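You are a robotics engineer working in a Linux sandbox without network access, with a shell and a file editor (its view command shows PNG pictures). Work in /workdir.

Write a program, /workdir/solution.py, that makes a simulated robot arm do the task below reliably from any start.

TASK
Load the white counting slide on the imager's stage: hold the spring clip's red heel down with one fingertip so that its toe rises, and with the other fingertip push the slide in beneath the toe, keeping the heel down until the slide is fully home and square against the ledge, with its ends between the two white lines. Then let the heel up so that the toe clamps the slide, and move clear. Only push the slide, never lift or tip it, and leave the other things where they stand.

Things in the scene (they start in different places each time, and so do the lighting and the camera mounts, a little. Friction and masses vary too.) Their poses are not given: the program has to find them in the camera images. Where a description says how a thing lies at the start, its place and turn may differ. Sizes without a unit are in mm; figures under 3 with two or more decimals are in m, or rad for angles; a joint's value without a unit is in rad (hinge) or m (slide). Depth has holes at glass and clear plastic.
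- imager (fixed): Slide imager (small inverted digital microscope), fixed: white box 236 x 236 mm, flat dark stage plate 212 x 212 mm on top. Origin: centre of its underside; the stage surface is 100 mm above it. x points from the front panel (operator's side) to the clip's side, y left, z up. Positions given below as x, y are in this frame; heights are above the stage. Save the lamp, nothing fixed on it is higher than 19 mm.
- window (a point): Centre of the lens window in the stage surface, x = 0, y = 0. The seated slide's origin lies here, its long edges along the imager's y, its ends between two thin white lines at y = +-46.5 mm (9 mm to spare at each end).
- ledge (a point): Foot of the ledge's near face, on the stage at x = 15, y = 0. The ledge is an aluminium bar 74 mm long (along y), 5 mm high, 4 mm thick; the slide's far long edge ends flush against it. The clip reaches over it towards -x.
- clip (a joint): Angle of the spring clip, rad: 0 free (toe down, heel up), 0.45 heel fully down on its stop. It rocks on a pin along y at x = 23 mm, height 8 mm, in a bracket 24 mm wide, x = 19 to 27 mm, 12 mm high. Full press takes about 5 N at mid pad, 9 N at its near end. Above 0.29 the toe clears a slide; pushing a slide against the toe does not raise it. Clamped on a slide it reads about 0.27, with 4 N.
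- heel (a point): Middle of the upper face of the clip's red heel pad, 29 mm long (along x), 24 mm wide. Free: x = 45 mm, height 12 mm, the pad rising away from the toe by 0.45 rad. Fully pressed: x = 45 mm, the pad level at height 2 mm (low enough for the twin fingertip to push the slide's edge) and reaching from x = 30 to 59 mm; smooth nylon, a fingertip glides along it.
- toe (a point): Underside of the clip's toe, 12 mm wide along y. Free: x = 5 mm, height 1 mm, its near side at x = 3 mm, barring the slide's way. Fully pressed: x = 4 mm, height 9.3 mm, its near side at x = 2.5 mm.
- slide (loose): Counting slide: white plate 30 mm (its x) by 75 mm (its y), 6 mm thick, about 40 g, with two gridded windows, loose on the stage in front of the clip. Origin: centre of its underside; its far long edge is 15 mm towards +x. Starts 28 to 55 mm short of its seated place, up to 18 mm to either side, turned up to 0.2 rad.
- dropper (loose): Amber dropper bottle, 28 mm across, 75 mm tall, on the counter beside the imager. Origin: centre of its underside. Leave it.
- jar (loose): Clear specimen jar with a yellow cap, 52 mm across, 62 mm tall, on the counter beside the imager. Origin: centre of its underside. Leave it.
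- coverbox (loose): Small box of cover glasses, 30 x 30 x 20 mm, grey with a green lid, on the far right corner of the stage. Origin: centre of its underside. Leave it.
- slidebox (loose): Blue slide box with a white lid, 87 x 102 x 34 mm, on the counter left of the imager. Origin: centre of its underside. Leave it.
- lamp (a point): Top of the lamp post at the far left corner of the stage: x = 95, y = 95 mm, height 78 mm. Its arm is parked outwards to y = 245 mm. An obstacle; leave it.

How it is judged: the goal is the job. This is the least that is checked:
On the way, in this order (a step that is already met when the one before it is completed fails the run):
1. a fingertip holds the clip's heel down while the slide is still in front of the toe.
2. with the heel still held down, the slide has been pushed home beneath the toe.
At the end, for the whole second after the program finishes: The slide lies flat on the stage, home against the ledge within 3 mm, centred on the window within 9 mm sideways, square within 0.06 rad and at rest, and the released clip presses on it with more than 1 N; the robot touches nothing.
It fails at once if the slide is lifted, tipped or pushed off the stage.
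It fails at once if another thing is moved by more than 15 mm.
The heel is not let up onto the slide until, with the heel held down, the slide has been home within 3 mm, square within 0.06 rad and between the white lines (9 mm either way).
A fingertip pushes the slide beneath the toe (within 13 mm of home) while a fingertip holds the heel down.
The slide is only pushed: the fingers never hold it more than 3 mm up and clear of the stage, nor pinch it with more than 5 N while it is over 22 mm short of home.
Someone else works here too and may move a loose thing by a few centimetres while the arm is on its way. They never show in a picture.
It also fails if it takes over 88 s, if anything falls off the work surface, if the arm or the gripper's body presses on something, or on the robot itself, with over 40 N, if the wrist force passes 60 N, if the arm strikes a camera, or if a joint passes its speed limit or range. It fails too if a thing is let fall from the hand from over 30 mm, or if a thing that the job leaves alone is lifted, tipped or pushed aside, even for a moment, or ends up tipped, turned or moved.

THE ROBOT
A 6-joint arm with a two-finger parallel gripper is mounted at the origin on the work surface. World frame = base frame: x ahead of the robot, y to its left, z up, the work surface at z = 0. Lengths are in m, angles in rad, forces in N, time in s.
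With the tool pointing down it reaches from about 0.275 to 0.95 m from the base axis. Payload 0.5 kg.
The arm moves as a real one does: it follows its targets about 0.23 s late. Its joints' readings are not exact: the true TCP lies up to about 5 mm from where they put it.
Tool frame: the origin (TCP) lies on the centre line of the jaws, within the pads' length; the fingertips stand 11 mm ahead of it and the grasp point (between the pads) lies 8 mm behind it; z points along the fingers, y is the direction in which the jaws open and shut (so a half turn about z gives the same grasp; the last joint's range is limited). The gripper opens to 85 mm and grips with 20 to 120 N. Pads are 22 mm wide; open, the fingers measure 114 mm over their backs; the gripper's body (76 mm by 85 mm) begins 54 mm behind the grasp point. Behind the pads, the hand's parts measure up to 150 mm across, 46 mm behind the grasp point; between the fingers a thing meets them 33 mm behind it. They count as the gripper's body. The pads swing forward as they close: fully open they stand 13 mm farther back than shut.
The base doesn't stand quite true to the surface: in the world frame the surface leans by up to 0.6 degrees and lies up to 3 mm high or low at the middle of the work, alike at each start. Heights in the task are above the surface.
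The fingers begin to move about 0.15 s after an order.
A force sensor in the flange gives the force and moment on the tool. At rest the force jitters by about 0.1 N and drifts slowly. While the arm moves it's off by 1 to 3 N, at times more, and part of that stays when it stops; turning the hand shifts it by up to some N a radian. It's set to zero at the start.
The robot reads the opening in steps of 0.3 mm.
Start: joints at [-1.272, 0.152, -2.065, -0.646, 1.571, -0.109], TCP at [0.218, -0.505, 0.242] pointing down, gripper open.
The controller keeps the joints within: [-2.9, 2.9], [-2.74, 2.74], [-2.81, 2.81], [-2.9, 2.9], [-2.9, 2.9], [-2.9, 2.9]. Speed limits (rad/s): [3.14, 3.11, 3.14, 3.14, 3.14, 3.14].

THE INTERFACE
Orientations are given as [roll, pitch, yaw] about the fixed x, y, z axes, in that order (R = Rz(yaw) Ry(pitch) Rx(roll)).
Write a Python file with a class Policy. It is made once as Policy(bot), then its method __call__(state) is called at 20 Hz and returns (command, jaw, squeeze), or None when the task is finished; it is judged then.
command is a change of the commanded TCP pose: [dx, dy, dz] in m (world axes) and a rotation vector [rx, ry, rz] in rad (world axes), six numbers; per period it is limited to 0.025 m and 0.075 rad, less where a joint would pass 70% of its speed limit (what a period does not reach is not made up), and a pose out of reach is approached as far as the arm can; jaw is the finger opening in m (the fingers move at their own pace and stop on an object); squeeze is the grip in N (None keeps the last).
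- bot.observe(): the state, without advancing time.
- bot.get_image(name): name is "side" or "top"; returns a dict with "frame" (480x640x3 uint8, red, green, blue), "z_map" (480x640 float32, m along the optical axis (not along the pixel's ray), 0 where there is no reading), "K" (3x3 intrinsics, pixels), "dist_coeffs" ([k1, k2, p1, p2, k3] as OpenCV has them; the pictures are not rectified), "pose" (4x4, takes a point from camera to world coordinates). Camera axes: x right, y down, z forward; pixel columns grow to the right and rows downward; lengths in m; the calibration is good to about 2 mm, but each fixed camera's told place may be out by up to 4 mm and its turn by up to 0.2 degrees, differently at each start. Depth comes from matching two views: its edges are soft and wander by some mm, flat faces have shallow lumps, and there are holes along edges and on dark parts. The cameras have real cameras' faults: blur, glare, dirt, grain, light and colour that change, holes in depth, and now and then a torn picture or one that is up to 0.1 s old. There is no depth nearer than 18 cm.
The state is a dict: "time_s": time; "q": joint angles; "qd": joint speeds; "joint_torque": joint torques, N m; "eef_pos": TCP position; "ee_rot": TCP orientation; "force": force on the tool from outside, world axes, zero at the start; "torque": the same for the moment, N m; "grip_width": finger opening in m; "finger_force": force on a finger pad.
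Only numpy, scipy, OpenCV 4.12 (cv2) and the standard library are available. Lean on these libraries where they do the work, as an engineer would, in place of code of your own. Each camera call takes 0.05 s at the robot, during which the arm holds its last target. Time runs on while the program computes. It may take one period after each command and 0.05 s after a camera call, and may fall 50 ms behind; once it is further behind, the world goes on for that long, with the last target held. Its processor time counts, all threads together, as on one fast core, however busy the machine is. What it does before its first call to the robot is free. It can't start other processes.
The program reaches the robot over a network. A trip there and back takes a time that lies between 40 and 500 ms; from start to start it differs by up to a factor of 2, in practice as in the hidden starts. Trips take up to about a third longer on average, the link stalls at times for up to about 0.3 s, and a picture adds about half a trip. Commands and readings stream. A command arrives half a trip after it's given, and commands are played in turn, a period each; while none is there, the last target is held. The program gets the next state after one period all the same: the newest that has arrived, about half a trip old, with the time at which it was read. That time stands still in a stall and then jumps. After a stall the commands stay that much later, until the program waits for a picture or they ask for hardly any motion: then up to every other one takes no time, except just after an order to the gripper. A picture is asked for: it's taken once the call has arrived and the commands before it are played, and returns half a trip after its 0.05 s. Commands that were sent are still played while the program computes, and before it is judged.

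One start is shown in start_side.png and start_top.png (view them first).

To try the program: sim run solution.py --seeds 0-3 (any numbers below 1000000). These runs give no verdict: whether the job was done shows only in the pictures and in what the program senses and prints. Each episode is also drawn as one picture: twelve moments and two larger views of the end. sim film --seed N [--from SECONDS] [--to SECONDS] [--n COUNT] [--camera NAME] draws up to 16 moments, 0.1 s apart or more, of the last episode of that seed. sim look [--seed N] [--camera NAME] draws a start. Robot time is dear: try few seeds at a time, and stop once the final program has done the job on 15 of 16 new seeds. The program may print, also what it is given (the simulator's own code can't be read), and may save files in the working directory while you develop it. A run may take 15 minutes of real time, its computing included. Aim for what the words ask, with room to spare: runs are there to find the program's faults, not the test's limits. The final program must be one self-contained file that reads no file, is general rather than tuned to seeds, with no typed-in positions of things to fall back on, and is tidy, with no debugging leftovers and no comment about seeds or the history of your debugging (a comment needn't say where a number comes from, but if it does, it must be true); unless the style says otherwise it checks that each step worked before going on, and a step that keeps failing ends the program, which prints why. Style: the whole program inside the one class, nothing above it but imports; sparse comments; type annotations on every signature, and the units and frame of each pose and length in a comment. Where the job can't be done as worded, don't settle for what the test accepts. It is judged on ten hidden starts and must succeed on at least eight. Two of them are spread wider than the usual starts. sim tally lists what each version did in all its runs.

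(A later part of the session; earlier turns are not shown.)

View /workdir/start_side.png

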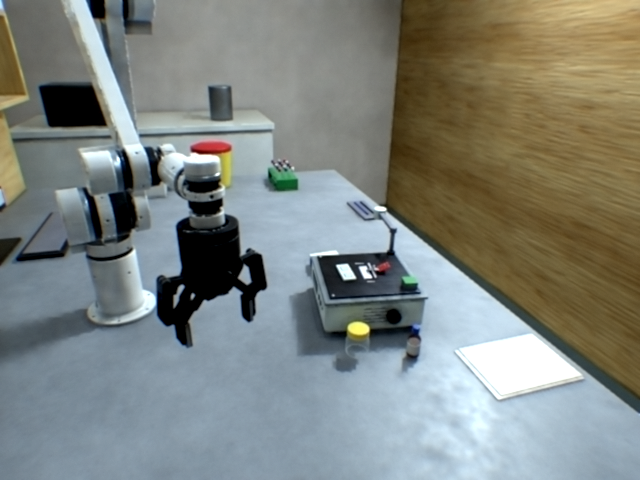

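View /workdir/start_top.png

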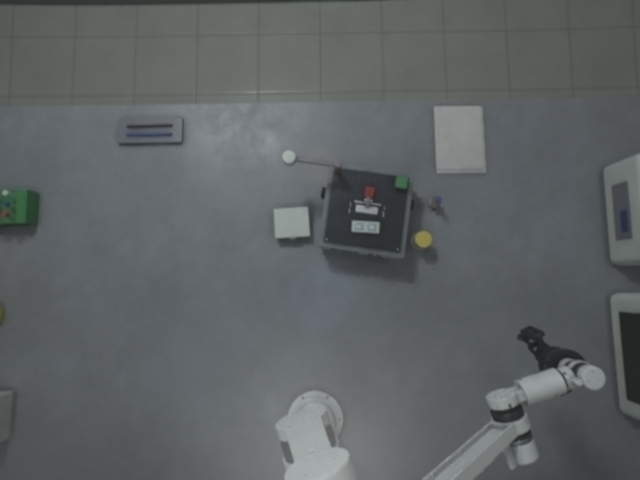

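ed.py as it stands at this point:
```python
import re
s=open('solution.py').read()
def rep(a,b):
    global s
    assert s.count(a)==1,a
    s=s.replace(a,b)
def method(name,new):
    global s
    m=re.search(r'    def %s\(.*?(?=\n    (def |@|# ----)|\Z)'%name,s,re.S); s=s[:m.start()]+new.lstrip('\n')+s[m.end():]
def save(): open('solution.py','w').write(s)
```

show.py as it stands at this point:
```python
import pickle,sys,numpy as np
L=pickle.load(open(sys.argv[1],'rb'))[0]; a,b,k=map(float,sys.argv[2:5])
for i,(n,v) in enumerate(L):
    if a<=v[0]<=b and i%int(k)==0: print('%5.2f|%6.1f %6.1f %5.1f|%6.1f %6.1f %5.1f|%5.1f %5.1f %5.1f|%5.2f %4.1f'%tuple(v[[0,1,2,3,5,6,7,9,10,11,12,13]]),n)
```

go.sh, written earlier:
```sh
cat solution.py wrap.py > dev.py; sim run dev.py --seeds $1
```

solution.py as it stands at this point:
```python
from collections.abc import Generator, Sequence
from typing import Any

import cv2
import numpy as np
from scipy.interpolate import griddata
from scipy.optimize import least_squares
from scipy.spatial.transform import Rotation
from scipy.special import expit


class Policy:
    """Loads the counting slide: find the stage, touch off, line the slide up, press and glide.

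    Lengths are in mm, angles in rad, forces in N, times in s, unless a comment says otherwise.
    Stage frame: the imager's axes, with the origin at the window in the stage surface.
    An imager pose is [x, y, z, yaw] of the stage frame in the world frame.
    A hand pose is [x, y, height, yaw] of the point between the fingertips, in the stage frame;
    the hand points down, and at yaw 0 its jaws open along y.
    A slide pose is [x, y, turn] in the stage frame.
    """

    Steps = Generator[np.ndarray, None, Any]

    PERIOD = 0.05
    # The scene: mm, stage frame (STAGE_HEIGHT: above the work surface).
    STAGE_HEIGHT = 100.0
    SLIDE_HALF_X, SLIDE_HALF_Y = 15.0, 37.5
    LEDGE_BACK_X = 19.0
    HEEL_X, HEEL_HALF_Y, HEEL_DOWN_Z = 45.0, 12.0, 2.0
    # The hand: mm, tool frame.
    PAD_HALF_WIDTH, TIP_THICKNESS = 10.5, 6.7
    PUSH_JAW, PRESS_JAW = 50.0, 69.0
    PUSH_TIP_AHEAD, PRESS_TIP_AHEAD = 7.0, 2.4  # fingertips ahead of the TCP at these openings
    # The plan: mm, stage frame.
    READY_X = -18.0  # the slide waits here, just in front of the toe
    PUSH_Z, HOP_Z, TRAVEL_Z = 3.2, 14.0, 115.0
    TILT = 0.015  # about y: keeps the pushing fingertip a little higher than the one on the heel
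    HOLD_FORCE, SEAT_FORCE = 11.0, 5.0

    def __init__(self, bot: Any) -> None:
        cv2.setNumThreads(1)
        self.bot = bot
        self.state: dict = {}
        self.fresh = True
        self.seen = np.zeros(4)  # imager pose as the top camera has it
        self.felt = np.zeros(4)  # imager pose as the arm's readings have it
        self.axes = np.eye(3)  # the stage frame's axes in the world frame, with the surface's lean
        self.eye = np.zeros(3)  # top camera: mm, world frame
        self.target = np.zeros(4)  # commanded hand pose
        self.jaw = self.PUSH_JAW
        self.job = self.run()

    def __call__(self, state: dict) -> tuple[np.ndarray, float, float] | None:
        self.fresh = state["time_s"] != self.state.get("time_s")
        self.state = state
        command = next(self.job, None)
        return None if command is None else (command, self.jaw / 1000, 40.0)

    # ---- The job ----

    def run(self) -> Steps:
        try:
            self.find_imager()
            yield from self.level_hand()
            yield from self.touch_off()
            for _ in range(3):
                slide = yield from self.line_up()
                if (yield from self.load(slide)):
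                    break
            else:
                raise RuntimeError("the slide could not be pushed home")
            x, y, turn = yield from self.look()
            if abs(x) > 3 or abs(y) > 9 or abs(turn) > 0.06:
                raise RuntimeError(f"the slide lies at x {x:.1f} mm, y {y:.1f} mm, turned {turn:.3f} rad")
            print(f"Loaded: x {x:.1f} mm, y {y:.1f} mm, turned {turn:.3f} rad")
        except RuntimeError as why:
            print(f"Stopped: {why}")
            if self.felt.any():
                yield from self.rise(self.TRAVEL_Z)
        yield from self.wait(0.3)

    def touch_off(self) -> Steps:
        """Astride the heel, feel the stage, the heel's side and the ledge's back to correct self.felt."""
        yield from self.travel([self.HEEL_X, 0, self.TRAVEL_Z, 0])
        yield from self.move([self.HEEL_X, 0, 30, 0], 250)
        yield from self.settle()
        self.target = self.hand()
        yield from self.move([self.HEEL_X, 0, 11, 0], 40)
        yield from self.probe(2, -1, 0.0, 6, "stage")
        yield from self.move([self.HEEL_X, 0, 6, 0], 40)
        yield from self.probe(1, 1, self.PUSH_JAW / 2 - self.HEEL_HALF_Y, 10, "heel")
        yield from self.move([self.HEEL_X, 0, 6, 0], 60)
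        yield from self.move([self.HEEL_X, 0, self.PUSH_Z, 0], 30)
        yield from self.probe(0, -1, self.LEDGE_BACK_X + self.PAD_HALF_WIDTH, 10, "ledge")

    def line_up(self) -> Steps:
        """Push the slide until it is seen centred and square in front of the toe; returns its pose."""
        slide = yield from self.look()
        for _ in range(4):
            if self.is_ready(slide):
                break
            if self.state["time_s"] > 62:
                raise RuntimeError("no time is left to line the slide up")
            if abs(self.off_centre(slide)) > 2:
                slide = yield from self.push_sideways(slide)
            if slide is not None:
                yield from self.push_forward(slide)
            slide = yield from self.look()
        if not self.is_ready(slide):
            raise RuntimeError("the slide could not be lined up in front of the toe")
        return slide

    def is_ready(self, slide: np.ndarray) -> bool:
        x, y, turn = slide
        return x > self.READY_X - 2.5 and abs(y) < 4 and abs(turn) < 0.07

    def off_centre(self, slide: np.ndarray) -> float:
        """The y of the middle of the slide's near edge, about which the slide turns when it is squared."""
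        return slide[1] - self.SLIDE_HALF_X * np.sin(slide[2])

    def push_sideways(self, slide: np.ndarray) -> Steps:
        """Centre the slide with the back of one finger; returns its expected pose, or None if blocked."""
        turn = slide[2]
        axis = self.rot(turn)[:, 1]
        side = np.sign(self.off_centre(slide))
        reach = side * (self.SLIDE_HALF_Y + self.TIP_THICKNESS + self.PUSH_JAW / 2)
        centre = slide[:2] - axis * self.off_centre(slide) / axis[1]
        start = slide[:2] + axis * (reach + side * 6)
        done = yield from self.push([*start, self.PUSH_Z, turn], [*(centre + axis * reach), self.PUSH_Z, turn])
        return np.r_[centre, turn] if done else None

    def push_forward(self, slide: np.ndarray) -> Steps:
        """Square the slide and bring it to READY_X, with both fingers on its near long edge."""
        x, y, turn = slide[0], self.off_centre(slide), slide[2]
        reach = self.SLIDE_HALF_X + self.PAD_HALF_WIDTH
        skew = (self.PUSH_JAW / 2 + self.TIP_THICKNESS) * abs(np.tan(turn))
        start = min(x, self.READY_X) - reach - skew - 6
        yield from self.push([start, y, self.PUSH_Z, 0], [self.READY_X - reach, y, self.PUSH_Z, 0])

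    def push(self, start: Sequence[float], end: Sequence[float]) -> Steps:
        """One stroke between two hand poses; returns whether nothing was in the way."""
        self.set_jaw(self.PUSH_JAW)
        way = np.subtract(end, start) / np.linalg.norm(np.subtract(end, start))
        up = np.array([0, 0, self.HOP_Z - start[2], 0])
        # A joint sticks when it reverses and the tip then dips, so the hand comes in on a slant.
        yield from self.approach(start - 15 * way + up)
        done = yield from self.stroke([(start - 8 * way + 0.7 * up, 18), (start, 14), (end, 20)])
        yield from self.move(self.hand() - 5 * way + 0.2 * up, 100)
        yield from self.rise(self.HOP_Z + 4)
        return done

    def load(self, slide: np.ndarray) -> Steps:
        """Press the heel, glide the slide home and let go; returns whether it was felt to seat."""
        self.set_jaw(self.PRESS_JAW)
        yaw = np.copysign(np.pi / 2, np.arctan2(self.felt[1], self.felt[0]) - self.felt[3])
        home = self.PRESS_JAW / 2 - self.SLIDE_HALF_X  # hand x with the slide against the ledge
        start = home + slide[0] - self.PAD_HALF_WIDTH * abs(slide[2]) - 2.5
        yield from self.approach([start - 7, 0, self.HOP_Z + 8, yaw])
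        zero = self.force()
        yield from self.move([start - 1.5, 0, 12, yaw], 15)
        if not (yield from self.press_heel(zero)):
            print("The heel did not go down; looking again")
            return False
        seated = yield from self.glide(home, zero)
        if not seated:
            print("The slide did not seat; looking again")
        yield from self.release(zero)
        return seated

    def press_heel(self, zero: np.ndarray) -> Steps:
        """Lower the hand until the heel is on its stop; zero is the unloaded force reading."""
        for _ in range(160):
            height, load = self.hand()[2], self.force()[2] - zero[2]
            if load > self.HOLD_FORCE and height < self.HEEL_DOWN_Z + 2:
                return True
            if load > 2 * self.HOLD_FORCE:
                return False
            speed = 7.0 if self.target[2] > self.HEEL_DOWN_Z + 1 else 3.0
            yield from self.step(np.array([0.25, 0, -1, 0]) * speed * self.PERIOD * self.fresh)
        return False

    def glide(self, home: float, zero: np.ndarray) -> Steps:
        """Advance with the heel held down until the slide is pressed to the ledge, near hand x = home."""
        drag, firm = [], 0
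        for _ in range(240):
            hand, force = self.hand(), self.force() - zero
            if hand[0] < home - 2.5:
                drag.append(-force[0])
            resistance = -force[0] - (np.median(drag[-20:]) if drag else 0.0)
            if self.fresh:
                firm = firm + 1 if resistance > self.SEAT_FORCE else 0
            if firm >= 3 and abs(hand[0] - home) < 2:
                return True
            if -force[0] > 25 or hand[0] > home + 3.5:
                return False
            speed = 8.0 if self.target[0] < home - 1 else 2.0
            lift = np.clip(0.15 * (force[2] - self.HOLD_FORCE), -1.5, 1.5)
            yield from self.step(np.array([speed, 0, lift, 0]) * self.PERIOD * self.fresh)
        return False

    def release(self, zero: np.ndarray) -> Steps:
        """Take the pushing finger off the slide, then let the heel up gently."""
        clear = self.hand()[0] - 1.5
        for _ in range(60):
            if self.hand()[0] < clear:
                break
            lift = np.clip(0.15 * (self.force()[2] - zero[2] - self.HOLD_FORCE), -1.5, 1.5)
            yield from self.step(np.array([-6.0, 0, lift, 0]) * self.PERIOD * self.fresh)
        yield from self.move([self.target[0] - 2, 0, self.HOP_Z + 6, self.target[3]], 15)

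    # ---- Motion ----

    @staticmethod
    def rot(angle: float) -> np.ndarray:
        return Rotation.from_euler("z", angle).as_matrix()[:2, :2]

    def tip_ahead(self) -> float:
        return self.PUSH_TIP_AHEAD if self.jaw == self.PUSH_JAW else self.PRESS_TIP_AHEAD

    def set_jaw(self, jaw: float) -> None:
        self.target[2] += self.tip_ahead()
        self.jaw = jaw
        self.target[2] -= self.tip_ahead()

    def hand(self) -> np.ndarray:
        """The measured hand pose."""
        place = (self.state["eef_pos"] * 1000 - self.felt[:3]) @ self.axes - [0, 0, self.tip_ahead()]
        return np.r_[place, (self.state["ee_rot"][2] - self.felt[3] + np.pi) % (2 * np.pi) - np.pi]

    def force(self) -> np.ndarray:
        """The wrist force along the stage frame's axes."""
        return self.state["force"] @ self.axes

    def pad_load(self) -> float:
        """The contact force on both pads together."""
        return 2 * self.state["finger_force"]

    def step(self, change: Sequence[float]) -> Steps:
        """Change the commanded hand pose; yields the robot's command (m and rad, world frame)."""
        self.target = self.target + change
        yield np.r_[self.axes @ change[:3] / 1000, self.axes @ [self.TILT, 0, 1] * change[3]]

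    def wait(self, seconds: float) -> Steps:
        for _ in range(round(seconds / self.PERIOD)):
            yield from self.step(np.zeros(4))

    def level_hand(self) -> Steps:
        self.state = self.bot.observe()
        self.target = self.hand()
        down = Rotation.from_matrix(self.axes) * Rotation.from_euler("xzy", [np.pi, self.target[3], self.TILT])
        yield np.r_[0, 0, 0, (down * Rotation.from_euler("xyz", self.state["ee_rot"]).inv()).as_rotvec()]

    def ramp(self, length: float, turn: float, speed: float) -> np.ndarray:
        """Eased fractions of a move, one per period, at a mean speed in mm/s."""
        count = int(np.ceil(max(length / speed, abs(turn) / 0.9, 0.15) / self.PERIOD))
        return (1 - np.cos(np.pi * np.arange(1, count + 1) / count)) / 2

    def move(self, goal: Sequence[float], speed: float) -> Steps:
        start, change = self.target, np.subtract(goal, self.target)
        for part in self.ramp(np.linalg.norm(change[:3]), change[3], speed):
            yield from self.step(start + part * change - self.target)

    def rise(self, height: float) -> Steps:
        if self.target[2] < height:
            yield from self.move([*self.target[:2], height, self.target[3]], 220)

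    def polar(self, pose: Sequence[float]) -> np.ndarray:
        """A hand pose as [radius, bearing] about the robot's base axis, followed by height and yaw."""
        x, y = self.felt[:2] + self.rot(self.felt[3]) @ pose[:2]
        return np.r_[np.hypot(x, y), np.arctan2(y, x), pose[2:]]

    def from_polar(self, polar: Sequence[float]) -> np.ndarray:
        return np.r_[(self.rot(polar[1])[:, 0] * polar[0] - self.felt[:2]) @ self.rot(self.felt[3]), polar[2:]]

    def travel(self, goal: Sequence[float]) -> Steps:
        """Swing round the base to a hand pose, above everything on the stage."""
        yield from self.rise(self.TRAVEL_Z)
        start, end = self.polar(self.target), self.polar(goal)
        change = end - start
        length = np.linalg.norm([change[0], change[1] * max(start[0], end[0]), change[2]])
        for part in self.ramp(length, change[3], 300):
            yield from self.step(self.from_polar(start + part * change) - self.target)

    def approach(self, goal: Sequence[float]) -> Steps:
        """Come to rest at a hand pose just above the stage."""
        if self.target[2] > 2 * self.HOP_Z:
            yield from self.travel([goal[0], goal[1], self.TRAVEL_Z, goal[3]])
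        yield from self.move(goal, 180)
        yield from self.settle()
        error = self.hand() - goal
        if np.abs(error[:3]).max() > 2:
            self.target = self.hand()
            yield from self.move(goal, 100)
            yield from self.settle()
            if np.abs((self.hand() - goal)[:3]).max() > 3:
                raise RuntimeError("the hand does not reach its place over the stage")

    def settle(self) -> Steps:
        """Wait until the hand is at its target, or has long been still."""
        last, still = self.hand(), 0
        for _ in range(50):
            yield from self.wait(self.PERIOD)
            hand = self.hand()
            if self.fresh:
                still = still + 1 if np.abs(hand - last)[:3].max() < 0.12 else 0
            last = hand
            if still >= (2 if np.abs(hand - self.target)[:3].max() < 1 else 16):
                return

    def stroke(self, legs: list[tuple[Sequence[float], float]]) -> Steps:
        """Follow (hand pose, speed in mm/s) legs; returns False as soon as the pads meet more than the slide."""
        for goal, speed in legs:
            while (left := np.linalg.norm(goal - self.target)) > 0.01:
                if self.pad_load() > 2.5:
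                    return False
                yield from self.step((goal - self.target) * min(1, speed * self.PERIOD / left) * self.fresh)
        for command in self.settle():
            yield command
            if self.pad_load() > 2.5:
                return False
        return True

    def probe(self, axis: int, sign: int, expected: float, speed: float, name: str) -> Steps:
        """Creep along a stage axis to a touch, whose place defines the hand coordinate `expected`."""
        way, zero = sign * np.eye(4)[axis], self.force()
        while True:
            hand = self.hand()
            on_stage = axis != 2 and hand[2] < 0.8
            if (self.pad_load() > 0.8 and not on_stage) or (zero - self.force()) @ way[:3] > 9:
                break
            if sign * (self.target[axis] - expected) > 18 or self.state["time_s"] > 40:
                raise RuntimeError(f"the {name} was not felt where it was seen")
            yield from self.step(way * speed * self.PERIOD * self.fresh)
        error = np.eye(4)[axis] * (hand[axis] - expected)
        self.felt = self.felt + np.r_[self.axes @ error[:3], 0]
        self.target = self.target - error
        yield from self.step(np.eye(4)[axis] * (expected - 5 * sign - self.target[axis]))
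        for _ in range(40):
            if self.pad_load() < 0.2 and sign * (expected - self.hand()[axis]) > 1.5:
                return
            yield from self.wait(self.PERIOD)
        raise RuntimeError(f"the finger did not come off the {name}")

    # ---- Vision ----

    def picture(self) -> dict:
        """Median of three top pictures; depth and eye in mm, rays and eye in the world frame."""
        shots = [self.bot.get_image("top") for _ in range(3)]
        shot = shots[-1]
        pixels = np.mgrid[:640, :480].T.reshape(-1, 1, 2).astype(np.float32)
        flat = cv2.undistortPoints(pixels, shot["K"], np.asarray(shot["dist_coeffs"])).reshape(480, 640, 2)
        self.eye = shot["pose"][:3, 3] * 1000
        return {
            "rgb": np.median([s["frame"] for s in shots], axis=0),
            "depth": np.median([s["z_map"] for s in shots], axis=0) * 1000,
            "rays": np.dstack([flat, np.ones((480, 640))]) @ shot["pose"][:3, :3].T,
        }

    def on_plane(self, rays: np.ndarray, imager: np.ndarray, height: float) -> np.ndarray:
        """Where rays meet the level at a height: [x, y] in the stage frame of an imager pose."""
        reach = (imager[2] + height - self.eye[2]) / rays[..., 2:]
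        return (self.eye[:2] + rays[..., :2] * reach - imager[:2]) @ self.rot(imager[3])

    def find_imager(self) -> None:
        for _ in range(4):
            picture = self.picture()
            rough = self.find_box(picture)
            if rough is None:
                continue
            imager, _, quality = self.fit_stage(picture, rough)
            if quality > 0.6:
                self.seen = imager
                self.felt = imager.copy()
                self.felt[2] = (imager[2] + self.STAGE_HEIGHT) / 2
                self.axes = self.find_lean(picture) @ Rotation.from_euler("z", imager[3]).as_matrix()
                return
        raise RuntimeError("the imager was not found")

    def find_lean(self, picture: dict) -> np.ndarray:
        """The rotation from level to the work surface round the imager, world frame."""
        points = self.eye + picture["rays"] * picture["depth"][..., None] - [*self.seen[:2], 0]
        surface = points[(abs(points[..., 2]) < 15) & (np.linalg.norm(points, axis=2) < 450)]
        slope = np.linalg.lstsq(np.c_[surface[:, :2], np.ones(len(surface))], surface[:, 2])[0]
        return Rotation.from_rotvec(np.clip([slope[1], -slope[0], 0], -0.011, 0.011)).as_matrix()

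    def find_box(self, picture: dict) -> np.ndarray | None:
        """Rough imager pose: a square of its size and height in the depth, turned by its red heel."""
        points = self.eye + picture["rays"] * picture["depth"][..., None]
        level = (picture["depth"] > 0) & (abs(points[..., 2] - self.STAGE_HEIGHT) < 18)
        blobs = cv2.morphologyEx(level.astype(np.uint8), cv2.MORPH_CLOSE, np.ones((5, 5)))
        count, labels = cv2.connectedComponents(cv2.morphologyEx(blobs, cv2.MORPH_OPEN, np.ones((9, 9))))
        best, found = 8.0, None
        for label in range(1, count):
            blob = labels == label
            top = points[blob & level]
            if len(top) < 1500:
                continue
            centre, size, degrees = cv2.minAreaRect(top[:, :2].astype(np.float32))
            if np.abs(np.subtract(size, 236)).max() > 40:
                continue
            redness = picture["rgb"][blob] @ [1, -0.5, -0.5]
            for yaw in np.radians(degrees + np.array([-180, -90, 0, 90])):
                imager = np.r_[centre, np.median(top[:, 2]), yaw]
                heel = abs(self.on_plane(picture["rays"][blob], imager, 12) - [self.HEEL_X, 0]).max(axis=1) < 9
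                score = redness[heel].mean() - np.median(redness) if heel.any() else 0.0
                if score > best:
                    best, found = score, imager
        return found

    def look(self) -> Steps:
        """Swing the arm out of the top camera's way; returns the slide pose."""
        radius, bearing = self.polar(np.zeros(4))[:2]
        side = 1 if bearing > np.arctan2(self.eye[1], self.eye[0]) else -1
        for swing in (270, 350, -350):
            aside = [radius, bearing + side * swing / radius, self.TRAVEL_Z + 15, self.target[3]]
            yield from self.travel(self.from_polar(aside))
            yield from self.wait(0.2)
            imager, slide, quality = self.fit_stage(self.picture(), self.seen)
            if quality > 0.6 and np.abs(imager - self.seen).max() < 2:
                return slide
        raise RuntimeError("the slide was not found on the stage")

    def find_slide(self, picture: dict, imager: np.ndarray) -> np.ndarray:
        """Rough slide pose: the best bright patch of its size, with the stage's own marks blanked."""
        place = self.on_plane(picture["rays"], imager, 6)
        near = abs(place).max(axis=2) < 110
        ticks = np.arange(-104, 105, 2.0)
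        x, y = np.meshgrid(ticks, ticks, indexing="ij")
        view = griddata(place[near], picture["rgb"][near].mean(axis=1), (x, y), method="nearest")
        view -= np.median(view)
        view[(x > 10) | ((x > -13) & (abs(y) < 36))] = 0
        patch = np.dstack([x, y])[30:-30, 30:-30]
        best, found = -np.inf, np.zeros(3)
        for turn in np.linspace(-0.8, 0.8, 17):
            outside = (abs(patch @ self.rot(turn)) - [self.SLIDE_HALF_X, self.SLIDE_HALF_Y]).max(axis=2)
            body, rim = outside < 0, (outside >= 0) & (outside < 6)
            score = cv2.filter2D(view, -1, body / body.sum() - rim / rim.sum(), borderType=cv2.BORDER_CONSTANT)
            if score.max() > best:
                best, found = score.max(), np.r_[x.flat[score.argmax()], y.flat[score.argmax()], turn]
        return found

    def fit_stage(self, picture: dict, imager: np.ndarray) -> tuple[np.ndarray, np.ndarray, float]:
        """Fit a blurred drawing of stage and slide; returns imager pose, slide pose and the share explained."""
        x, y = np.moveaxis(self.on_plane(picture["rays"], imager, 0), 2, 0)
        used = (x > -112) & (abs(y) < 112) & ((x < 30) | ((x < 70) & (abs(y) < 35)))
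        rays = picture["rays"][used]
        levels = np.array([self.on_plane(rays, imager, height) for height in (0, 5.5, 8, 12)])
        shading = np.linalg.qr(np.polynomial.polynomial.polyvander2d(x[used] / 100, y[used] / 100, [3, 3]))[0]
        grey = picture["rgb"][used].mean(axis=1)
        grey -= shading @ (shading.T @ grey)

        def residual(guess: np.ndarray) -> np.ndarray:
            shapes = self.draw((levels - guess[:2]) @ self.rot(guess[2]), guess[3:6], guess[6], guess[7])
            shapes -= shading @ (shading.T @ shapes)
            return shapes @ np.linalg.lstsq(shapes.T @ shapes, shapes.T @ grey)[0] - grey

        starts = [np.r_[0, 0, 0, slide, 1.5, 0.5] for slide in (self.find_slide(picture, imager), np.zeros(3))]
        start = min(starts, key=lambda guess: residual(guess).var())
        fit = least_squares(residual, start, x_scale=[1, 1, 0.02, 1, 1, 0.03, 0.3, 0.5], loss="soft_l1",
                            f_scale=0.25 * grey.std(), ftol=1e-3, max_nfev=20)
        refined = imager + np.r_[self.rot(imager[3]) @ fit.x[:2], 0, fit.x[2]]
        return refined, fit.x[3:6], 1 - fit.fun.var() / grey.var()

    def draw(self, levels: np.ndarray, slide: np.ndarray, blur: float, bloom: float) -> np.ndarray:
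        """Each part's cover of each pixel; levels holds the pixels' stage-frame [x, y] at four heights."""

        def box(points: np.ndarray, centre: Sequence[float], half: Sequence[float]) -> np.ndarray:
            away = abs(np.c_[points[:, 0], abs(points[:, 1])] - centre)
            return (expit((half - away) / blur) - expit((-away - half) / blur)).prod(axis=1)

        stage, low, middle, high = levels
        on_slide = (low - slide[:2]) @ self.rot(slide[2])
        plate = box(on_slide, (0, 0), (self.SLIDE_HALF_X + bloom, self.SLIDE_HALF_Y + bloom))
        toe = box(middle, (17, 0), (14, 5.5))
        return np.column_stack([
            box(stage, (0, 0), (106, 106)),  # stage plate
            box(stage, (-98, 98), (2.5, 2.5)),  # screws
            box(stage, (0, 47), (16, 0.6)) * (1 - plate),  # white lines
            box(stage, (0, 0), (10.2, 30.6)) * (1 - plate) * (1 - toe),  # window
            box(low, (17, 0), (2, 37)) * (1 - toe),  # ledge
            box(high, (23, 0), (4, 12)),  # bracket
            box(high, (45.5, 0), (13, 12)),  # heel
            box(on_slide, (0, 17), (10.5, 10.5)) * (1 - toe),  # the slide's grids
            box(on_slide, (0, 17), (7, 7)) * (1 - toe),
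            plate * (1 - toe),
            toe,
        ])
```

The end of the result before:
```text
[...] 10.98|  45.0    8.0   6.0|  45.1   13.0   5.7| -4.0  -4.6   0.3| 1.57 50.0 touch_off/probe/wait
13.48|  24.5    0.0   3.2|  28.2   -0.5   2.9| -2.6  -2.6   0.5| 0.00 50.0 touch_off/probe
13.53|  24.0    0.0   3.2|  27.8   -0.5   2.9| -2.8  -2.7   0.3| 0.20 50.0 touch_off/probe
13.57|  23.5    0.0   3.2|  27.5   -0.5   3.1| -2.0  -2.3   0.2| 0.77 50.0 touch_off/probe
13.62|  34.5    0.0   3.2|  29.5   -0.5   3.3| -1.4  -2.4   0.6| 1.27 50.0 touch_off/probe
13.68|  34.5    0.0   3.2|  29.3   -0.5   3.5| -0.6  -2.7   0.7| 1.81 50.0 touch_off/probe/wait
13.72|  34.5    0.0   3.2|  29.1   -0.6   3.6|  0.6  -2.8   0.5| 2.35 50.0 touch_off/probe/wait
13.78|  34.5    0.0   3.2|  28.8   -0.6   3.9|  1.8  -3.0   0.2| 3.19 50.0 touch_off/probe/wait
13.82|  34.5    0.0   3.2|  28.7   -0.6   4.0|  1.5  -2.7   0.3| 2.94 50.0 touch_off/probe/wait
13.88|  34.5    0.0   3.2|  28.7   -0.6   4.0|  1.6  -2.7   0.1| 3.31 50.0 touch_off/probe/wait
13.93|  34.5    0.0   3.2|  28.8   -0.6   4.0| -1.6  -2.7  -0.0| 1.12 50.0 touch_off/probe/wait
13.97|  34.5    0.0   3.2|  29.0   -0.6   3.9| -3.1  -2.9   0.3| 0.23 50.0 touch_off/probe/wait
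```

```bash
cd /workdir; python3 - <<'E'
from ed import *
rep("3.2, 14.0, 115.0","2.8, 14.0, 115.0")
rep('''        yield from self.travel([self.HEEL_X, 0, self.TRAVEL_Z, 0])
        yield from self.move([self.HEEL_X, 0, 30, 0], 250)
        yield from self.settle()
        self.target = self.hand()
''','''        yield from self.approach([self.HEEL_X, 0, 26, 0])
''')
rep('''        if self.target[2] > 2 * self.HOP_Z:''','''        if self.target[2] > self.TRAVEL_Z / 2:''')
rep("            for _ in range(3):\n                slide","            for _ in range(2):\n                slide")
rep('''self.state["time_s"] > 62''','''self.state["time_s"] > 56''')
method('is_ready','''
    def is_ready(self, slide: np.ndarray) -> bool:
        """A slide that already lies past READY_X cannot be fully squared here; the ledge does the rest."""
        past = slide[0] - self.READY_X
        turn_left = max(past, 0) / (self.PUSH_JAW / 2)
        return past > -2.5 and abs(self.off_centre(slide)) < 3.5 and abs(slide[2]) < 0.07 + turn_left
''')
rep('''        done = yield from self.push([*start, self.PUSH_Z, turn], [*(centre + axis * reach), self.PUSH_Z, turn])
''','''        # Towards the base the shoulder has to reverse after the descent, so allow for the dip.
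        inward = side * (self.rot(self.felt[3]) @ axis) @ self.felt[:2] / np.linalg.norm(self.felt[:2])
        height = self.PUSH_Z + np.clip(6 * inward, 0, 1.6)
        done = yield from self.push([*start, height, turn], [*(centre + axis * reach), self.PUSH_Z + 0.4, turn], 12)
''')
rep("[self.READY_X - reach, y, self.PUSH_Z, 0])","[self.READY_X - reach, y, self.PUSH_Z, 0], 20)")
rep('''end: Sequence[float]) -> Steps:
        """One stroke between two hand poses;''','''end: Sequence[float], speed: float) -> Steps:
        """One stroke between two hand poses at a speed in mm/s;''')
rep("(end, 20)]","(end, speed)]")
s0=s
import ed
ed.s=ed.s.replace("self.pad_load() > 2.5","self.pad_load() > self.BLOCKED_FORCE")
rep("HOLD_FORCE, SEAT_FORCE = 11.0, 5.0","HOLD_FORCE, SEAT_FORCE, BLOCKED_FORCE = 11.0, 5.0, 4.0")
rep('''        yield from self.approach([start - 7, 0, self.HOP_Z + 8, yaw])
        zero = self.force()
        yield from self.move([start - 1.5, 0, 12, yaw], 15)
''','''        yield from self.approach([start - 8, 0, 24, yaw])
        zero = self.force()
        yield from self.move([start - 2.8, 0, 20, yaw], 15)
        yield from self.move([start - 1.4, 0, 12, yaw], 15)
''')
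rep("self.pad_load() > 0.8 and","self.pad_load() > 0.5 and")
rep('''            yield from self.step(way * speed * self.PERIOD * self.fresh)
''','''            lead = sign * (self.target[axis] - hand[axis])  # bounds the force of the touch
            yield from self.step(way * speed * self.PERIOD * (self.fresh and lead < 0.42 * speed))
''')
rep("np.abs(imager - self.seen).max() < 2","np.linalg.norm(imager[:2] - self.seen[:2]) < 2.5")
save()
E
sh go.sh 30-35 | grep -v -e drawn; python3 summ.py 6
```

```text
seed 30: ran (44.35 s, 0.9 s of it while the program computed)
  peaks (forces smoothed over 0.04 s; joint_speed as a share of its limit): {'wrist_N': 23.91, 'joint_speed': 0.31}
  printed:
    t 0.0 dim [-0.05  0.2   0.   -0.  ] slide [-33.69  13.41] -0.153 q 0.97
    t 14.3 dim [0.03 0.02 0.   0.  ] slide [-33.74  13.36] -0.153 q 0.97
    t 27.6 dim [0.01 0.24 0.   0.  ] slide [-18.4    0.91] -0.005 q 0.97
    press True 34.8917 [ 1.45 -0.5   2.27 -1.57] [-7.18  0.36 11.41]
    glide True 37.65 [20.25 -0.93  1.72 -1.57] [-12.9    0.17  17.89]
    t 42.0 dim [0.23 0.63 0.   0.  ] slide [-0.4   0.32] 0.002 q 0.97
    Loaded: x -0.4 mm, y 0.3 mm, turned 0.002 rad
    logs/452_-48.pkl felt-seen [0.47 3.34 2.66] seen [452.49 -48.09  97.42   0.06]
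seed 31: ran (46.21 s, 1.15 s of it while the program computed)
  peaks (forces smoothed over 0.04 s; joint_speed as a share of its limit): {'wrist_N': 27.85, 'joint_speed': 0.55}
  printed:
    t 0.0 dim [-0.69 -1.28  0.    0.  ] slide [-36.02 -16.43] -0.127 q 0.97
    t 15.8 dim [0.33 0.08 0.   0.  ] slide [-36.57 -16.45] -0.129 q 0.97
    t 28.9 dim [0.96 0.17 0.   0.  ] slide [-18.82  -0.31] -0.012 q 0.97
    press True 36.6333 [ 1.47 -0.48  2.32 -1.57] [-5.28  0.77 11.27]
    glide True 39.2917 [20.18 -0.8   1.72 -1.57] [-12.32  -0.13  17.76]
    t 43.8 dim [0.86 0.24 0.   0.  ] slide [-0.79 -0.51] -0.002 q 0.96
    Loaded: x -0.8 mm, y -0.5 mm, turned -0.002 rad
    logs/510_-74.pkl felt-seen [-7.21  1.75  0.2 ] seen [510.35 -74.98  99.05  -0.02]
seed 32: ran (45.72 s, 1.25 s of it while the program computed)
  peaks (forces smoothed over 0.04 s; joint_speed as a share of its limit): {'wrist_N': 25.98, 'joint_speed': 0.56}
  printed:
    t 0.0 dim [-1.32  1.16  0.   -0.01] slide [-36.12  16.65] 0.064 q 0.97
    t 15.0 dim [-0.    0.11  0.   -0.  ] slide [-36.14  16.41] 0.065 q 0.97
    t 28.3 dim [ 0.01 -0.1   0.   -0.  ] slide [-17.93  -0.14] -0.006 q 0.96
    press True 36.3 [2.25 0.12 2.3  1.57] [-5.45 -0.21 11.73]
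    glide True 38.9417 [20.45  0.14  1.84  1.57] [-11.51  -0.6   17.04]
    t 43.2 dim [ 0.42 -0.09  0.   -0.01] slide [-0.27 -0.2 ] -0.007 q 0.95
    Loaded: x -0.3 mm, y -0.2 mm, turned -0.007 rad
    logs/490_47.pkl felt-seen [-0.96 -4.81 -1.57] seen [490.75  47.84 101.97  -0.12]
seed 33: ran (45.23 s, 0.93 s of it while the program computed)
  peaks (forces smoothed over 0.04 s; joint_speed as a share of its limit): {'wrist_N': 27.12, 'joint_speed': 0.55}
  printed:
    t 0.0 dim [-1.16  0.04  0.    0.01] slide [-38.43  -4.92] 0.016 q 0.98
    t 15.1 dim [ 0.07 -0.22  0.   -0.  ] slide [-38.48  -4.77] 0.018 q 0.97
    t 27.9 dim [ 0.66 -0.35  0.   -0.  ] slide [-18.93  -0.2 ] -0.010 q 0.97
    press True 35.7 [ 1.47 -0.61  2.18  1.57] [-5.49  0.32 11.52]
    glide True 38.4417 [20.27 -0.92  1.61  1.57] [-13.7   -0.51  18.92]
    t 42.9 dim [ 0.88 -0.49  0.   -0.  ] slide [-0.56 -0.18] -0.002 q 0.97
    Loaded: x -0.6 mm, y -0.2 mm, turned -0.002 rad
    logs/489_-41.pkl felt-seen [-1.7   1.4  -3.98] seen [489.27 -41.46 103.83  -0.17]
seed 34: ran (46.1 s, 0.83 s of it while the program computed)
  peaks (forces smoothed over 0.04 s; joint_speed as a share of its limit): {'wrist_N': 27.79, 'joint_speed': 0.5}
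  printed:
    t 0.0 dim [-0.48 -0.19  0.   -0.  ] slide [-41.39  10.54] 0.162 q 0.95
    t 15.8 dim [-0.02  0.01  0.   -0.  ] slide [-41.39  10.44] 0.161 q 0.95
    t 28.6 dim [-0.01  0.22  0.    0.  ] slide [-17.57   0.39] -0.009 q 0.95
    press True 36.4083 [ 3.04 -0.24  2.18  1.57] [-5.38 -0.23 11.21]
    glide True 39.0 [20.17 -0.21  1.63  1.57] [-14.04  -0.36  18.38]
    t 43.6 dim [-0.    0.73  0.   -0.  ] slide [0.45 0.1 ] 0.004 q 0.95
    Loaded: x 0.4 mm, y 0.1 mm, turned 0.004 rad
    logs/595_120.pkl felt-seen [-1.69  4.7   1.96] seen [595.16 120.51  98.01   0.1 ]
seed 35: ran (47.42 s, 0.93 s of it while the program computed)
  peaks (forces smoothed over 0.04 s; joint_speed as a share of its limit): {'wrist_N': 23.68, 'joint_speed': 0.52}
  printed:
    t 0.0 dim [-1.87  0.36  0.    0.01] slide [-51.47 -17.9 ] 0.159 q 0.96
    t 15.6 dim [ 0.11  0.05  0.   -0.  ] slide [-51.59 -17.83] 0.162 q 0.96
    t 30.2 dim [ 0.73  0.29  0.   -0.  ] slide [-18.24   0.35] 0.001 q 0.95
    press True 37.9917 [ 2.61 -1.17  2.19 -1.57] [-5.94  1.74 11.46]
    glide True 40.55 [20.32 -1.99  1.68 -1.57] [-13.13   2.32  16.14]
    t 45.2 dim [ 0.78  0.18  0.   -0.  ] slide [-0.08 -0.15] -0.004 q 0.96
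    Loaded: x -0.1 mm, y -0.2 mm, turned -0.004 rad
    logs/650_-80.pkl felt-seen [-1.11  2.07 -2.07] seen [650.4  -80.11 100.31   0.31]
6 run
489_-41   side z 2.6..3.0 min 2.6 load 0.10 forw z 3.0..3.6 min 3.0 load 3.25 touch 18N glide z 1.6..2.2 load 9.8..19.0 rel back 3.2
452_-48   side z 2.1..4.0 min 2.1 load 0.12 forw z 3.1..3.6 min 2.9 load 1.74 touch 17N glide z 1.7..2.3 load 8.6..17.8 rel back 4.8
490_47    side z 2.2..3.5 min 2.2 load 0.14 forw z 3.1..3.6 min 3.1 load 3.32 touch 24N glide z 1.9..2.3 load 9.9..17.3 rel back 8.1
510_-74   side z 1.8..3.5 min 1.8 load 0.21 forw z 3.0..3.6 min 3.0 load 0.18 touch 16N glide z 1.7..2.3 load 9.3..18.2 rel back 4.5
595_120   side z 2.4..3.0 min 2.4 load 0.11 forw z 3.0..3.7 min 3.0 load 0.11 touch 11N glide z 1.6..2.2 load 9.9..19.6 rel back 5.3
650_-80   side z 2.7..4.1 min 2.4 load 0.14 forw z 3.0..3.5 min 3.0 load 0.13 touch 8N glide z 1.7..2.2 load 10.0..17.7 rel back 5.4
```

```bash
cd /workdir; python3 show.py logs/490_47.pkl 15 30 2 | grep forward | grep -v approach; python3 show.py logs/548_-14.pkl 15 30 1 | grep forward | awk -F'|' '{split($3,a," "); if (a[3]<2.9) print}'; python3 show.py logs/490_47.pkl 38.8 42 2
```

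```text
23.32| -82.1   -0.0  13.2| -83.6    0.1  14.2|  1.4   0.6   0.0| 0.00 50.0 line_up/push_forward/push/push/stroke
23.43| -80.5   -0.0  12.4| -83.6   -0.0  14.3|  1.3   0.7   0.1| 0.00 50.0 line_up/push_forward/push/push/stroke
23.53| -78.8   -0.0  11.7| -83.5   -0.1  14.3|  1.2   0.6  -0.2| 0.00 50.0 line_up/push_forward/push/push/stroke
23.63| -77.2   -0.0  10.9| -83.2   -0.1  14.5|  1.3   0.5   0.0| 0.00 50.0 line_up/push_forward/push/push/stroke
23.73| -76.2   -0.0  10.2| -83.1   -0.3  13.8|  0.6   0.2  -0.1| 0.00 50.0 line_up/push_forward/push/push/stroke
23.83| -75.2   -0.0   9.2| -81.8   -0.3  12.4|  0.6   0.5   0.7| 0.00 50.0 line_up/push_forward/push/push/stroke
23.93| -74.2   -0.0   8.2| -79.4   -0.2  11.5|  1.2   0.1   0.5| 0.00 50.0 line_up/push_forward/push/push/stroke
24.02| -73.2   -0.0   7.2| -77.7   -0.2  10.8|  1.2   0.4   0.3| 0.00 50.0 line_up/push_forward/push/push/stroke
24.11| -72.2   -0.0   6.2| -76.6   -0.1  10.1|  0.8   0.3  -0.2| 0.00 50.0 line_up/push_forward/push/push/stroke
24.23| -71.2   -0.0   5.3| -75.1   -0.1   9.0|  1.1   0.3   0.1| 0.00 50.0 line_up/push_forward/push/push/stroke
24.33| -70.2   -0.0   4.3| -74.0   -0.1   8.1|  1.1   0.7  -0.2| 0.00 50.0 line_up/push_forward/push/push/stroke
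24.42| -69.2   -0.0   3.3| -73.2   -0.1   7.4|  0.6   0.8  -0.0| 0.00 50.0 line_up/push_forward/push/push/stroke
24.53| -67.7   -0.0   2.8| -72.0   -0.1   6.3|  1.2  -0.1  -0.3| 0.00 50.0 line_up/push_forward/push/push/stroke
24.63| -65.7   -0.0   2.8| -71.0   -0.1   5.4|  0.7   0.9   0.6| 0.00 50.0 line_up/push_forward/push/push/stroke
24.73| -63.7   -0.0   2.8| -70.0   -0.1   4.4|  0.7   0.5   0.5| 0.00 50.0 line_up/push_forward/push/push/stroke
24.83| -61.7   -0.0   2.8| -68.9   -0.1   3.6|  1.0   0.1   0.7| 0.00 50.0 line_up/push_forward/push/push/stroke
24.92| -59.7   -0.0   2.8| -67.5   -0.1   3.3|  1.2   0.2   0.4| 0.00 50.0 line_up/push_forward/push/push/stroke
25.02| -57.7   -0.0   2.8| -65.4   -0.1   3.3|  1.1   0.5  -0.3| 0.00 50.0 line_up/push_forward/push/push/stroke
25.12| -55.7   -0.0   2.8| -63.1   -0.1   3.5|  1.0   0.2   0.1| 0.00 50.0 line_up/push_forward/push/push/stroke
25.23| -53.7   -0.0   2.8| -60.9   -0.1   3.6|  0.9   1.2  -0.2| 0.08 50.0 line_up/push_forward/push/push/stroke
25.33| -51.7   -0.0   2.8| -58.9   -0.1   3.4|  1.8   1.0   0.9| 0.58 50.0 line_up/push_forward/push/push/stroke
25.43| -49.7   -0.0   2.8| -57.2   -0.1   3.4|  0.9   1.1   1.0| 0.84 50.0 line_up/push_forward/push/push/stroke
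25.52| -47.7   -0.0   2.8| -55.2   -0.1   3.3|  0.7   0.8   1.1| 1.14 50.0 line_up/push_forward/push/push/stroke
25.62| -45.7   -0.0   2.8| -53.3   -0.1   3.3| -0.1   0.5   1.6| 1.44 50.0 line_up/push_forward/push/push/stroke
25.73| -43.7   -0.0   2.8| -51.1   -0.1   3.3|  0.3   0.3   1.8| 1.73 50.0 line_up/push_forward/push/push/stroke
25.82| -43.5   -0.0   2.8| -49.3   -0.1   3.3|  0.1   0.1   2.4| 1.96 50.0 line_up/push_forward/push/push
25.93| -43.5   -0.0   2.8| -47.2   -0.1   3.2|  0.5   0.7   2.7| 2.22 50.0 line_up/push_forward/push/push
26.03| -43.5   -0.0   2.8| -45.3   -0.1   3.2|  0.6   0.2   2.9| 2.41 50.0 line_up/push_forward/push/push
26.13| -43.5   -0.0   2.8| -44.2   -0.1   3.2|  0.3   0.2   3.6| 2.71 50.0 line_up/push_forward/push/push
26.23| -43.5   -0.0   2.8| -43.7   -0.1   3.2|  0.4   0.7   4.1| 2.87 50.0 line_up/push_forward/push/push
26.26| -43.5   -0.0   2.8| -43.7   -0.1   3.2|  0.5   0.3   3.8| 2.89 50.0 line_up/push_forward/push/push
26.43| -43.5   -0.0   2.8| -43.5   -0.1   3.2|  0.1   0.3   3.8| 3.08 50.0 line_up/push_forward/push/push
26.53| -47.2   -0.1   4.8| -43.4   -0.1   3.2|  0.5   0.5   4.2| 3.22 50.0 line_up/push_forward/push/push/move
26.62| -48.4   -0.1   8.6| -43.4   -0.1   3.2|  0.4   0.4   4.5| 3.32 50.0 line_up/push_forward/push/push/rise/move
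26.73| -48.4   -0.1  18.0| -43.5   -0.1   3.1|  1.4   0.8   3.1| 1.35 50.0 line_up/push_forward/push/push/rise/move
21.69| -51.3   73.9  17.9| -49.9   70.7   2.8|  1.4  -0.5   0.6| 0.00 50.0 line_up/push_forward/push/push/approach/move
21.76| -54.2   68.5  17.6| -50.3   70.8   2.6|  1.8  -0.9   0.5| 0.00 50.0 line_up/push_forward/push/push/approach/move
21.81| -58.7   60.2  17.2| -50.9   71.3   2.3|  1.4  -1.1  -0.1| 0.00 50.0 line_up/push_forward/push/push/approach/move
38.85|  19.5    0.0  -0.5|  20.4    0.1   1.9| -9.9   2.0  17.0|16.92 68.9 load/glide/glide
38.94|  19.3    0.0  -0.4|  20.5    0.1   1.8|-11.0   1.7  17.1|17.87 68.9 load/release
39.04|  18.7    0.0  -0.3|  20.5    0.1   1.8|-12.4   1.4  18.0|19.37 68.9 load/release
39.14|  18.1    0.0  -0.2|  20.5    0.1   1.8|-14.9   1.4  21.2|22.87 68.9 load/release
39.25|  17.5    0.0  -0.0|  20.5    0.1   1.8|-14.5   1.2  21.3|22.82 68.9 load/release
39.35|  16.9    0.0   0.1|  20.5    0.2   1.8|-14.5   1.4  21.5|22.82 68.9 load/release
39.45|  16.3    0.0   0.3|  20.5    0.1   1.8|-14.4   1.3  21.2|22.82 68.9 load/release
39.55|  15.7    0.0   0.4|  20.5    0.2   1.8|-14.4   1.3  21.4|22.82 68.9 load/release
39.64|  15.1    0.0   0.6|  20.5    0.1   1.8|-14.4   1.3  21.3|22.82 68.9 load/release
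39.74|  14.5    0.0   0.7|  20.5    0.1   1.8|-14.7   1.5  21.2|22.82 68.9 load/release
39.85|  13.9    0.0   0.9|  20.5    0.1   1.8|-11.7   1.8  20.1|20.74 68.9 load/release
39.95|  13.3    0.0   0.9|  20.4    0.1   1.9| -4.8   2.4  11.9|14.37 68.9 load/release
40.05|  12.7    0.0   0.9|  20.4    0.1   2.1| -0.4   2.6   8.7| 9.06 68.9 load/release
40.15|  12.1    0.0   0.8|  20.2    0.1   2.2|  3.4   3.0   5.4| 4.90 68.9 load/release
40.24|  11.5    0.0   0.7|  19.8    0.1   2.2|  3.3   2.8   5.2| 4.90 68.9 load/release
40.35|  11.1    0.0   0.8|  18.8   -0.0   2.2|  3.8   2.5   5.2| 5.26 68.9 load/release/move
40.43|  11.1    0.0   1.3|  18.2   -0.1   2.2|  3.5   2.5   5.2| 5.24 68.9 load/release/move
40.55|  11.0    0.0   2.4|  17.7   -0.1   2.2|  3.5   2.6   5.5| 5.38 68.9 load/release/move
40.65|  10.8    0.0   3.9|  17.2   -0.1   2.3|  3.8   3.0   5.0| 4.99 68.9 load/release/move
40.69|  10.6    0.0   5.9|  17.1   -0.1   2.3|  3.6   2.9   4.5| 4.40 68.9 load/release/move
40.69|  10.4    0.0   8.0|  17.1   -0.1   2.3|  3.6   2.9   4.5| 4.40 68.9 load/release/move
40.95|  10.2    0.0  10.3|  12.3   -0.5   3.1|  2.8   3.0   3.1| 2.91 68.9 load/release/move
41.04|   9.9    0.0  12.7|  11.8   -0.5   3.8|  2.9   2.8   2.7| 2.84 68.9 load/release/move
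41.14|   9.7    0.0  14.8|  11.3   -0.6   4.3|  2.6   2.3   2.2| 2.79 68.9 load/release/move
41.25|   9.5    0.0  16.7|  10.8   -0.6   5.6|  2.3   2.7   2.2| 2.59 68.9 load/release/move
41.34|   9.3    0.0  18.3|  10.5   -0.6   7.2|  2.0   3.2   1.9| 2.31 68.9 load/release/move
41.45|   9.2    0.0  19.4|   9.2   -0.7   8.7|  0.4   2.2  -0.0| 0.00 68.9 load/release/move
41.54|   9.2    0.0  19.9|   8.9   -0.7  10.7|  1.4   2.5  -0.4| 0.00 68.9 load/release/move
41.64|   9.2    0.0  22.9|   8.5   -0.7  12.8|  2.0   2.9   0.2| 0.00 68.9 look/travel/rise/move
41.75|   9.2    0.0  43.8|   8.1   -0.7  14.9|  0.8   2.5   0.1| 0.00 68.9 look/travel/rise/move
41.85|   9.2    0.0  75.7|   7.8   -0.7  16.4|  1.1   2.9  -0.5| 0.00 68.9 look/travel/rise/move
41.93|   9.2    0.0 103.9|   7.6   -0.7  17.4|  1.5   2.3  -0.4| 0.00 68.9 look/travel/rise/move
```

```bash
cd /workdir; python3 - <<'E'
from ed import *
rep("2.8, 14.0, 115.0","2.2, 14.0, 115.0")
rep('''        yield from self.approach([self.HEEL_X, 0, 26, 0])
''','''        yield from self.approach([self.HEEL_X, 0, 26, 0])
        yield from self.wait(0.4)
        self.target = self.hand()
''')
rep("reach - skew - 6","reach - skew - 10")
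rep("self.PUSH_Z + np.clip(6 * inward, 0, 1.6)","self.PUSH_Z + 0.8 + np.clip(6 * inward, 0, 1.6)")
rep("self.PUSH_Z + 0.4, turn]","self.PUSH_Z + 1, turn]")
rep("[self.HEEL_X, 0, self.PUSH_Z, 0], 30","[self.HEEL_X, 0, self.PUSH_Z + 0.6, 0], 30")
save()
E
# fault injection: one look is stale, as if the slide had been moved just after it
cat > inj.py <<'E'
_Q=Policy
class Policy(_Q):
    n=0
    def look(s):
        r=yield from super().look(); s.n+=1
        if s.n==1:
            d=np.array([22,0,0]) if s.seen[1]>0 else np.array([0,-np.sign(r[1])*1,0])*(abs(r[1])-4)
            print('inject',d); r=r+d
        return r
E
cat solution.py wrap.py inj.py > dev.py; sim run dev.py --seeds 21-22 | grep -v drawn; sim run dev.py --seeds 25 | grep -v drawn;  python3 summ.py 3
```

```text
seed 21: ran (59.05 s, 1.04 s of it while the program computed)
  peaks (forces smoothed over 0.04 s; joint_speed as a share of its limit): {'wrist_N': 30.16, 'joint_speed': 0.53}
  printed:
    t 0.0 dim [-1.59 -1.27  0.   -0.  ] slide [-37.7   16.93] -0.153 q 0.95
    t 16.6 dim [-0.05 -0.05  0.    0.  ] slide [-37.65  16.96] -0.154 q 0.95
    inject [22  0  0]
    push blocked 26.7583
    t 28.2 dim [-0.05 -0.09  0.    0.  ] slide [-39.74   3.83] -0.257 q 0.95
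    t 41.8 dim [-0.19 -0.13  0.    0.  ] slide [-17.36   0.69] -0.014 q 0.94
    press True 49.2417 [2.49 0.39 2.36 1.57] [-6.09 -1.08 11.21]
    glide True 52.05 [19.68  0.78  1.8   1.57] [-15.4   -2.38  19.93]
    t 56.6 dim [-0.58  0.    0.    0.  ] slide [0.72 1.02] -0.003 q 0.93
    Loaded: x 0.7 mm, y 1.0 mm, turned -0.003 rad
    logs/583_46.pkl felt-seen [-4.45 -4.11 -6.32] seen [583.24  46.26 105.83  -0.29]
seed 22: ran (56.43 s, 1.29 s of it while the program computed)
  peaks (forces smoothed over 0.04 s; joint_speed as a share of its limit): {'wrist_N': 29.9, 'joint_speed': 0.28}
  printed:
    t 0.0 dim [-1.59 -0.39  0.   -0.01] slide [-42.25  17.34] 0.139 q 0.96
    t 16.4 dim [-0.04  0.    0.   -0.  ] slide [-42.19  17.29] 0.139 q 0.96
    inject [  0.   -13.29   0.  ]
    t 25.6 dim [ 0.2  -0.09  0.   -0.  ] slide [-19.85  12.72] -0.178 q 0.95
    t 38.8 dim [ 0.26 -0.09  0.   -0.  ] slide [-17.71   0.98] -0.011 q 0.95
    press True 46.8667 [ 2.38 -0.37  2.24 -1.57] [-5.82  0.65 11.12]
    glide True 49.4583 [19.89 -0.75  1.67 -1.57] [-14.32   0.95  18.1 ]
    t 54.0 dim [-0.02 -0.    0.    0.  ] slide [0.12 0.68] 0.001 q 0.96
    Loaded: x 0.1 mm, y 0.7 mm, turned 0.001 rad
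    logs/548_-14.pkl felt-seen [-1.07  3.53 -1.13] seen [548.17 -14.73 100.65   0.1 ]
2 run
seed 25: ran (47.17 s, 0.84 s of it while the program computed)
  peaks (forces smoothed over 0.04 s; joint_speed as a share of its limit): {'wrist_N': 28.06, 'joint_speed': 0.5}
  printed:
    t 0.0 dim [-0.99  0.62  0.   -0.01] slide [-54.63 -11.17] 0.112 q 0.96
    t 15.7 dim [ 0.    0.05  0.   -0.  ] slide [-54.58 -11.21] 0.114 q 0.96
    inject [0.   7.21 0.  ]
    t 29.4 dim [-0.1   0.01  0.   -0.  ] slide [-17.99   0.42] -0.005 q 0.94
    press True 37.4167 [ 2.55 -0.71  2.16 -1.57] [-4.81  1.95 11.07]
    glide True 40.1583 [20.24 -1.4   1.6  -1.57] [-15.72   2.29  19.03]
    t 44.8 dim [-0.49  0.2   0.   -0.  ] slide [ 0.29 -0.44] 0.010 q 0.93
    Loaded: x 0.3 mm, y -0.4 mm, turned 0.010 rad
    logs/585_-255.pkl felt-seen [ 1.29  1.64 -0.71] seen [ 585.75 -255.53   98.1    -0.09]
1 run
548_-14   side z 1.7..3.3 min 1.7 load 0.14 forw z 2.1..2.4 min 2.1 load 0.12 touch 14N glide z 1.7..2.2 load 9.7..18.5 rel back 7.1
583_46    side z 1.5..3.8 min 1.5 load 0.19 forw z 2.1..6.5 min 2.1 load 10.16 touch 18N glide z 1.8..2.4 load 9.5..18.8 rel back 4.8
585_-255  side z 1.4..5.2 min 1.4 load 0.28 forw z 2.1..4.1 min 2.1 load 0.15 touch 17N glide z 1.6..2.2 load 9.8..20.5 rel back 4.6
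```

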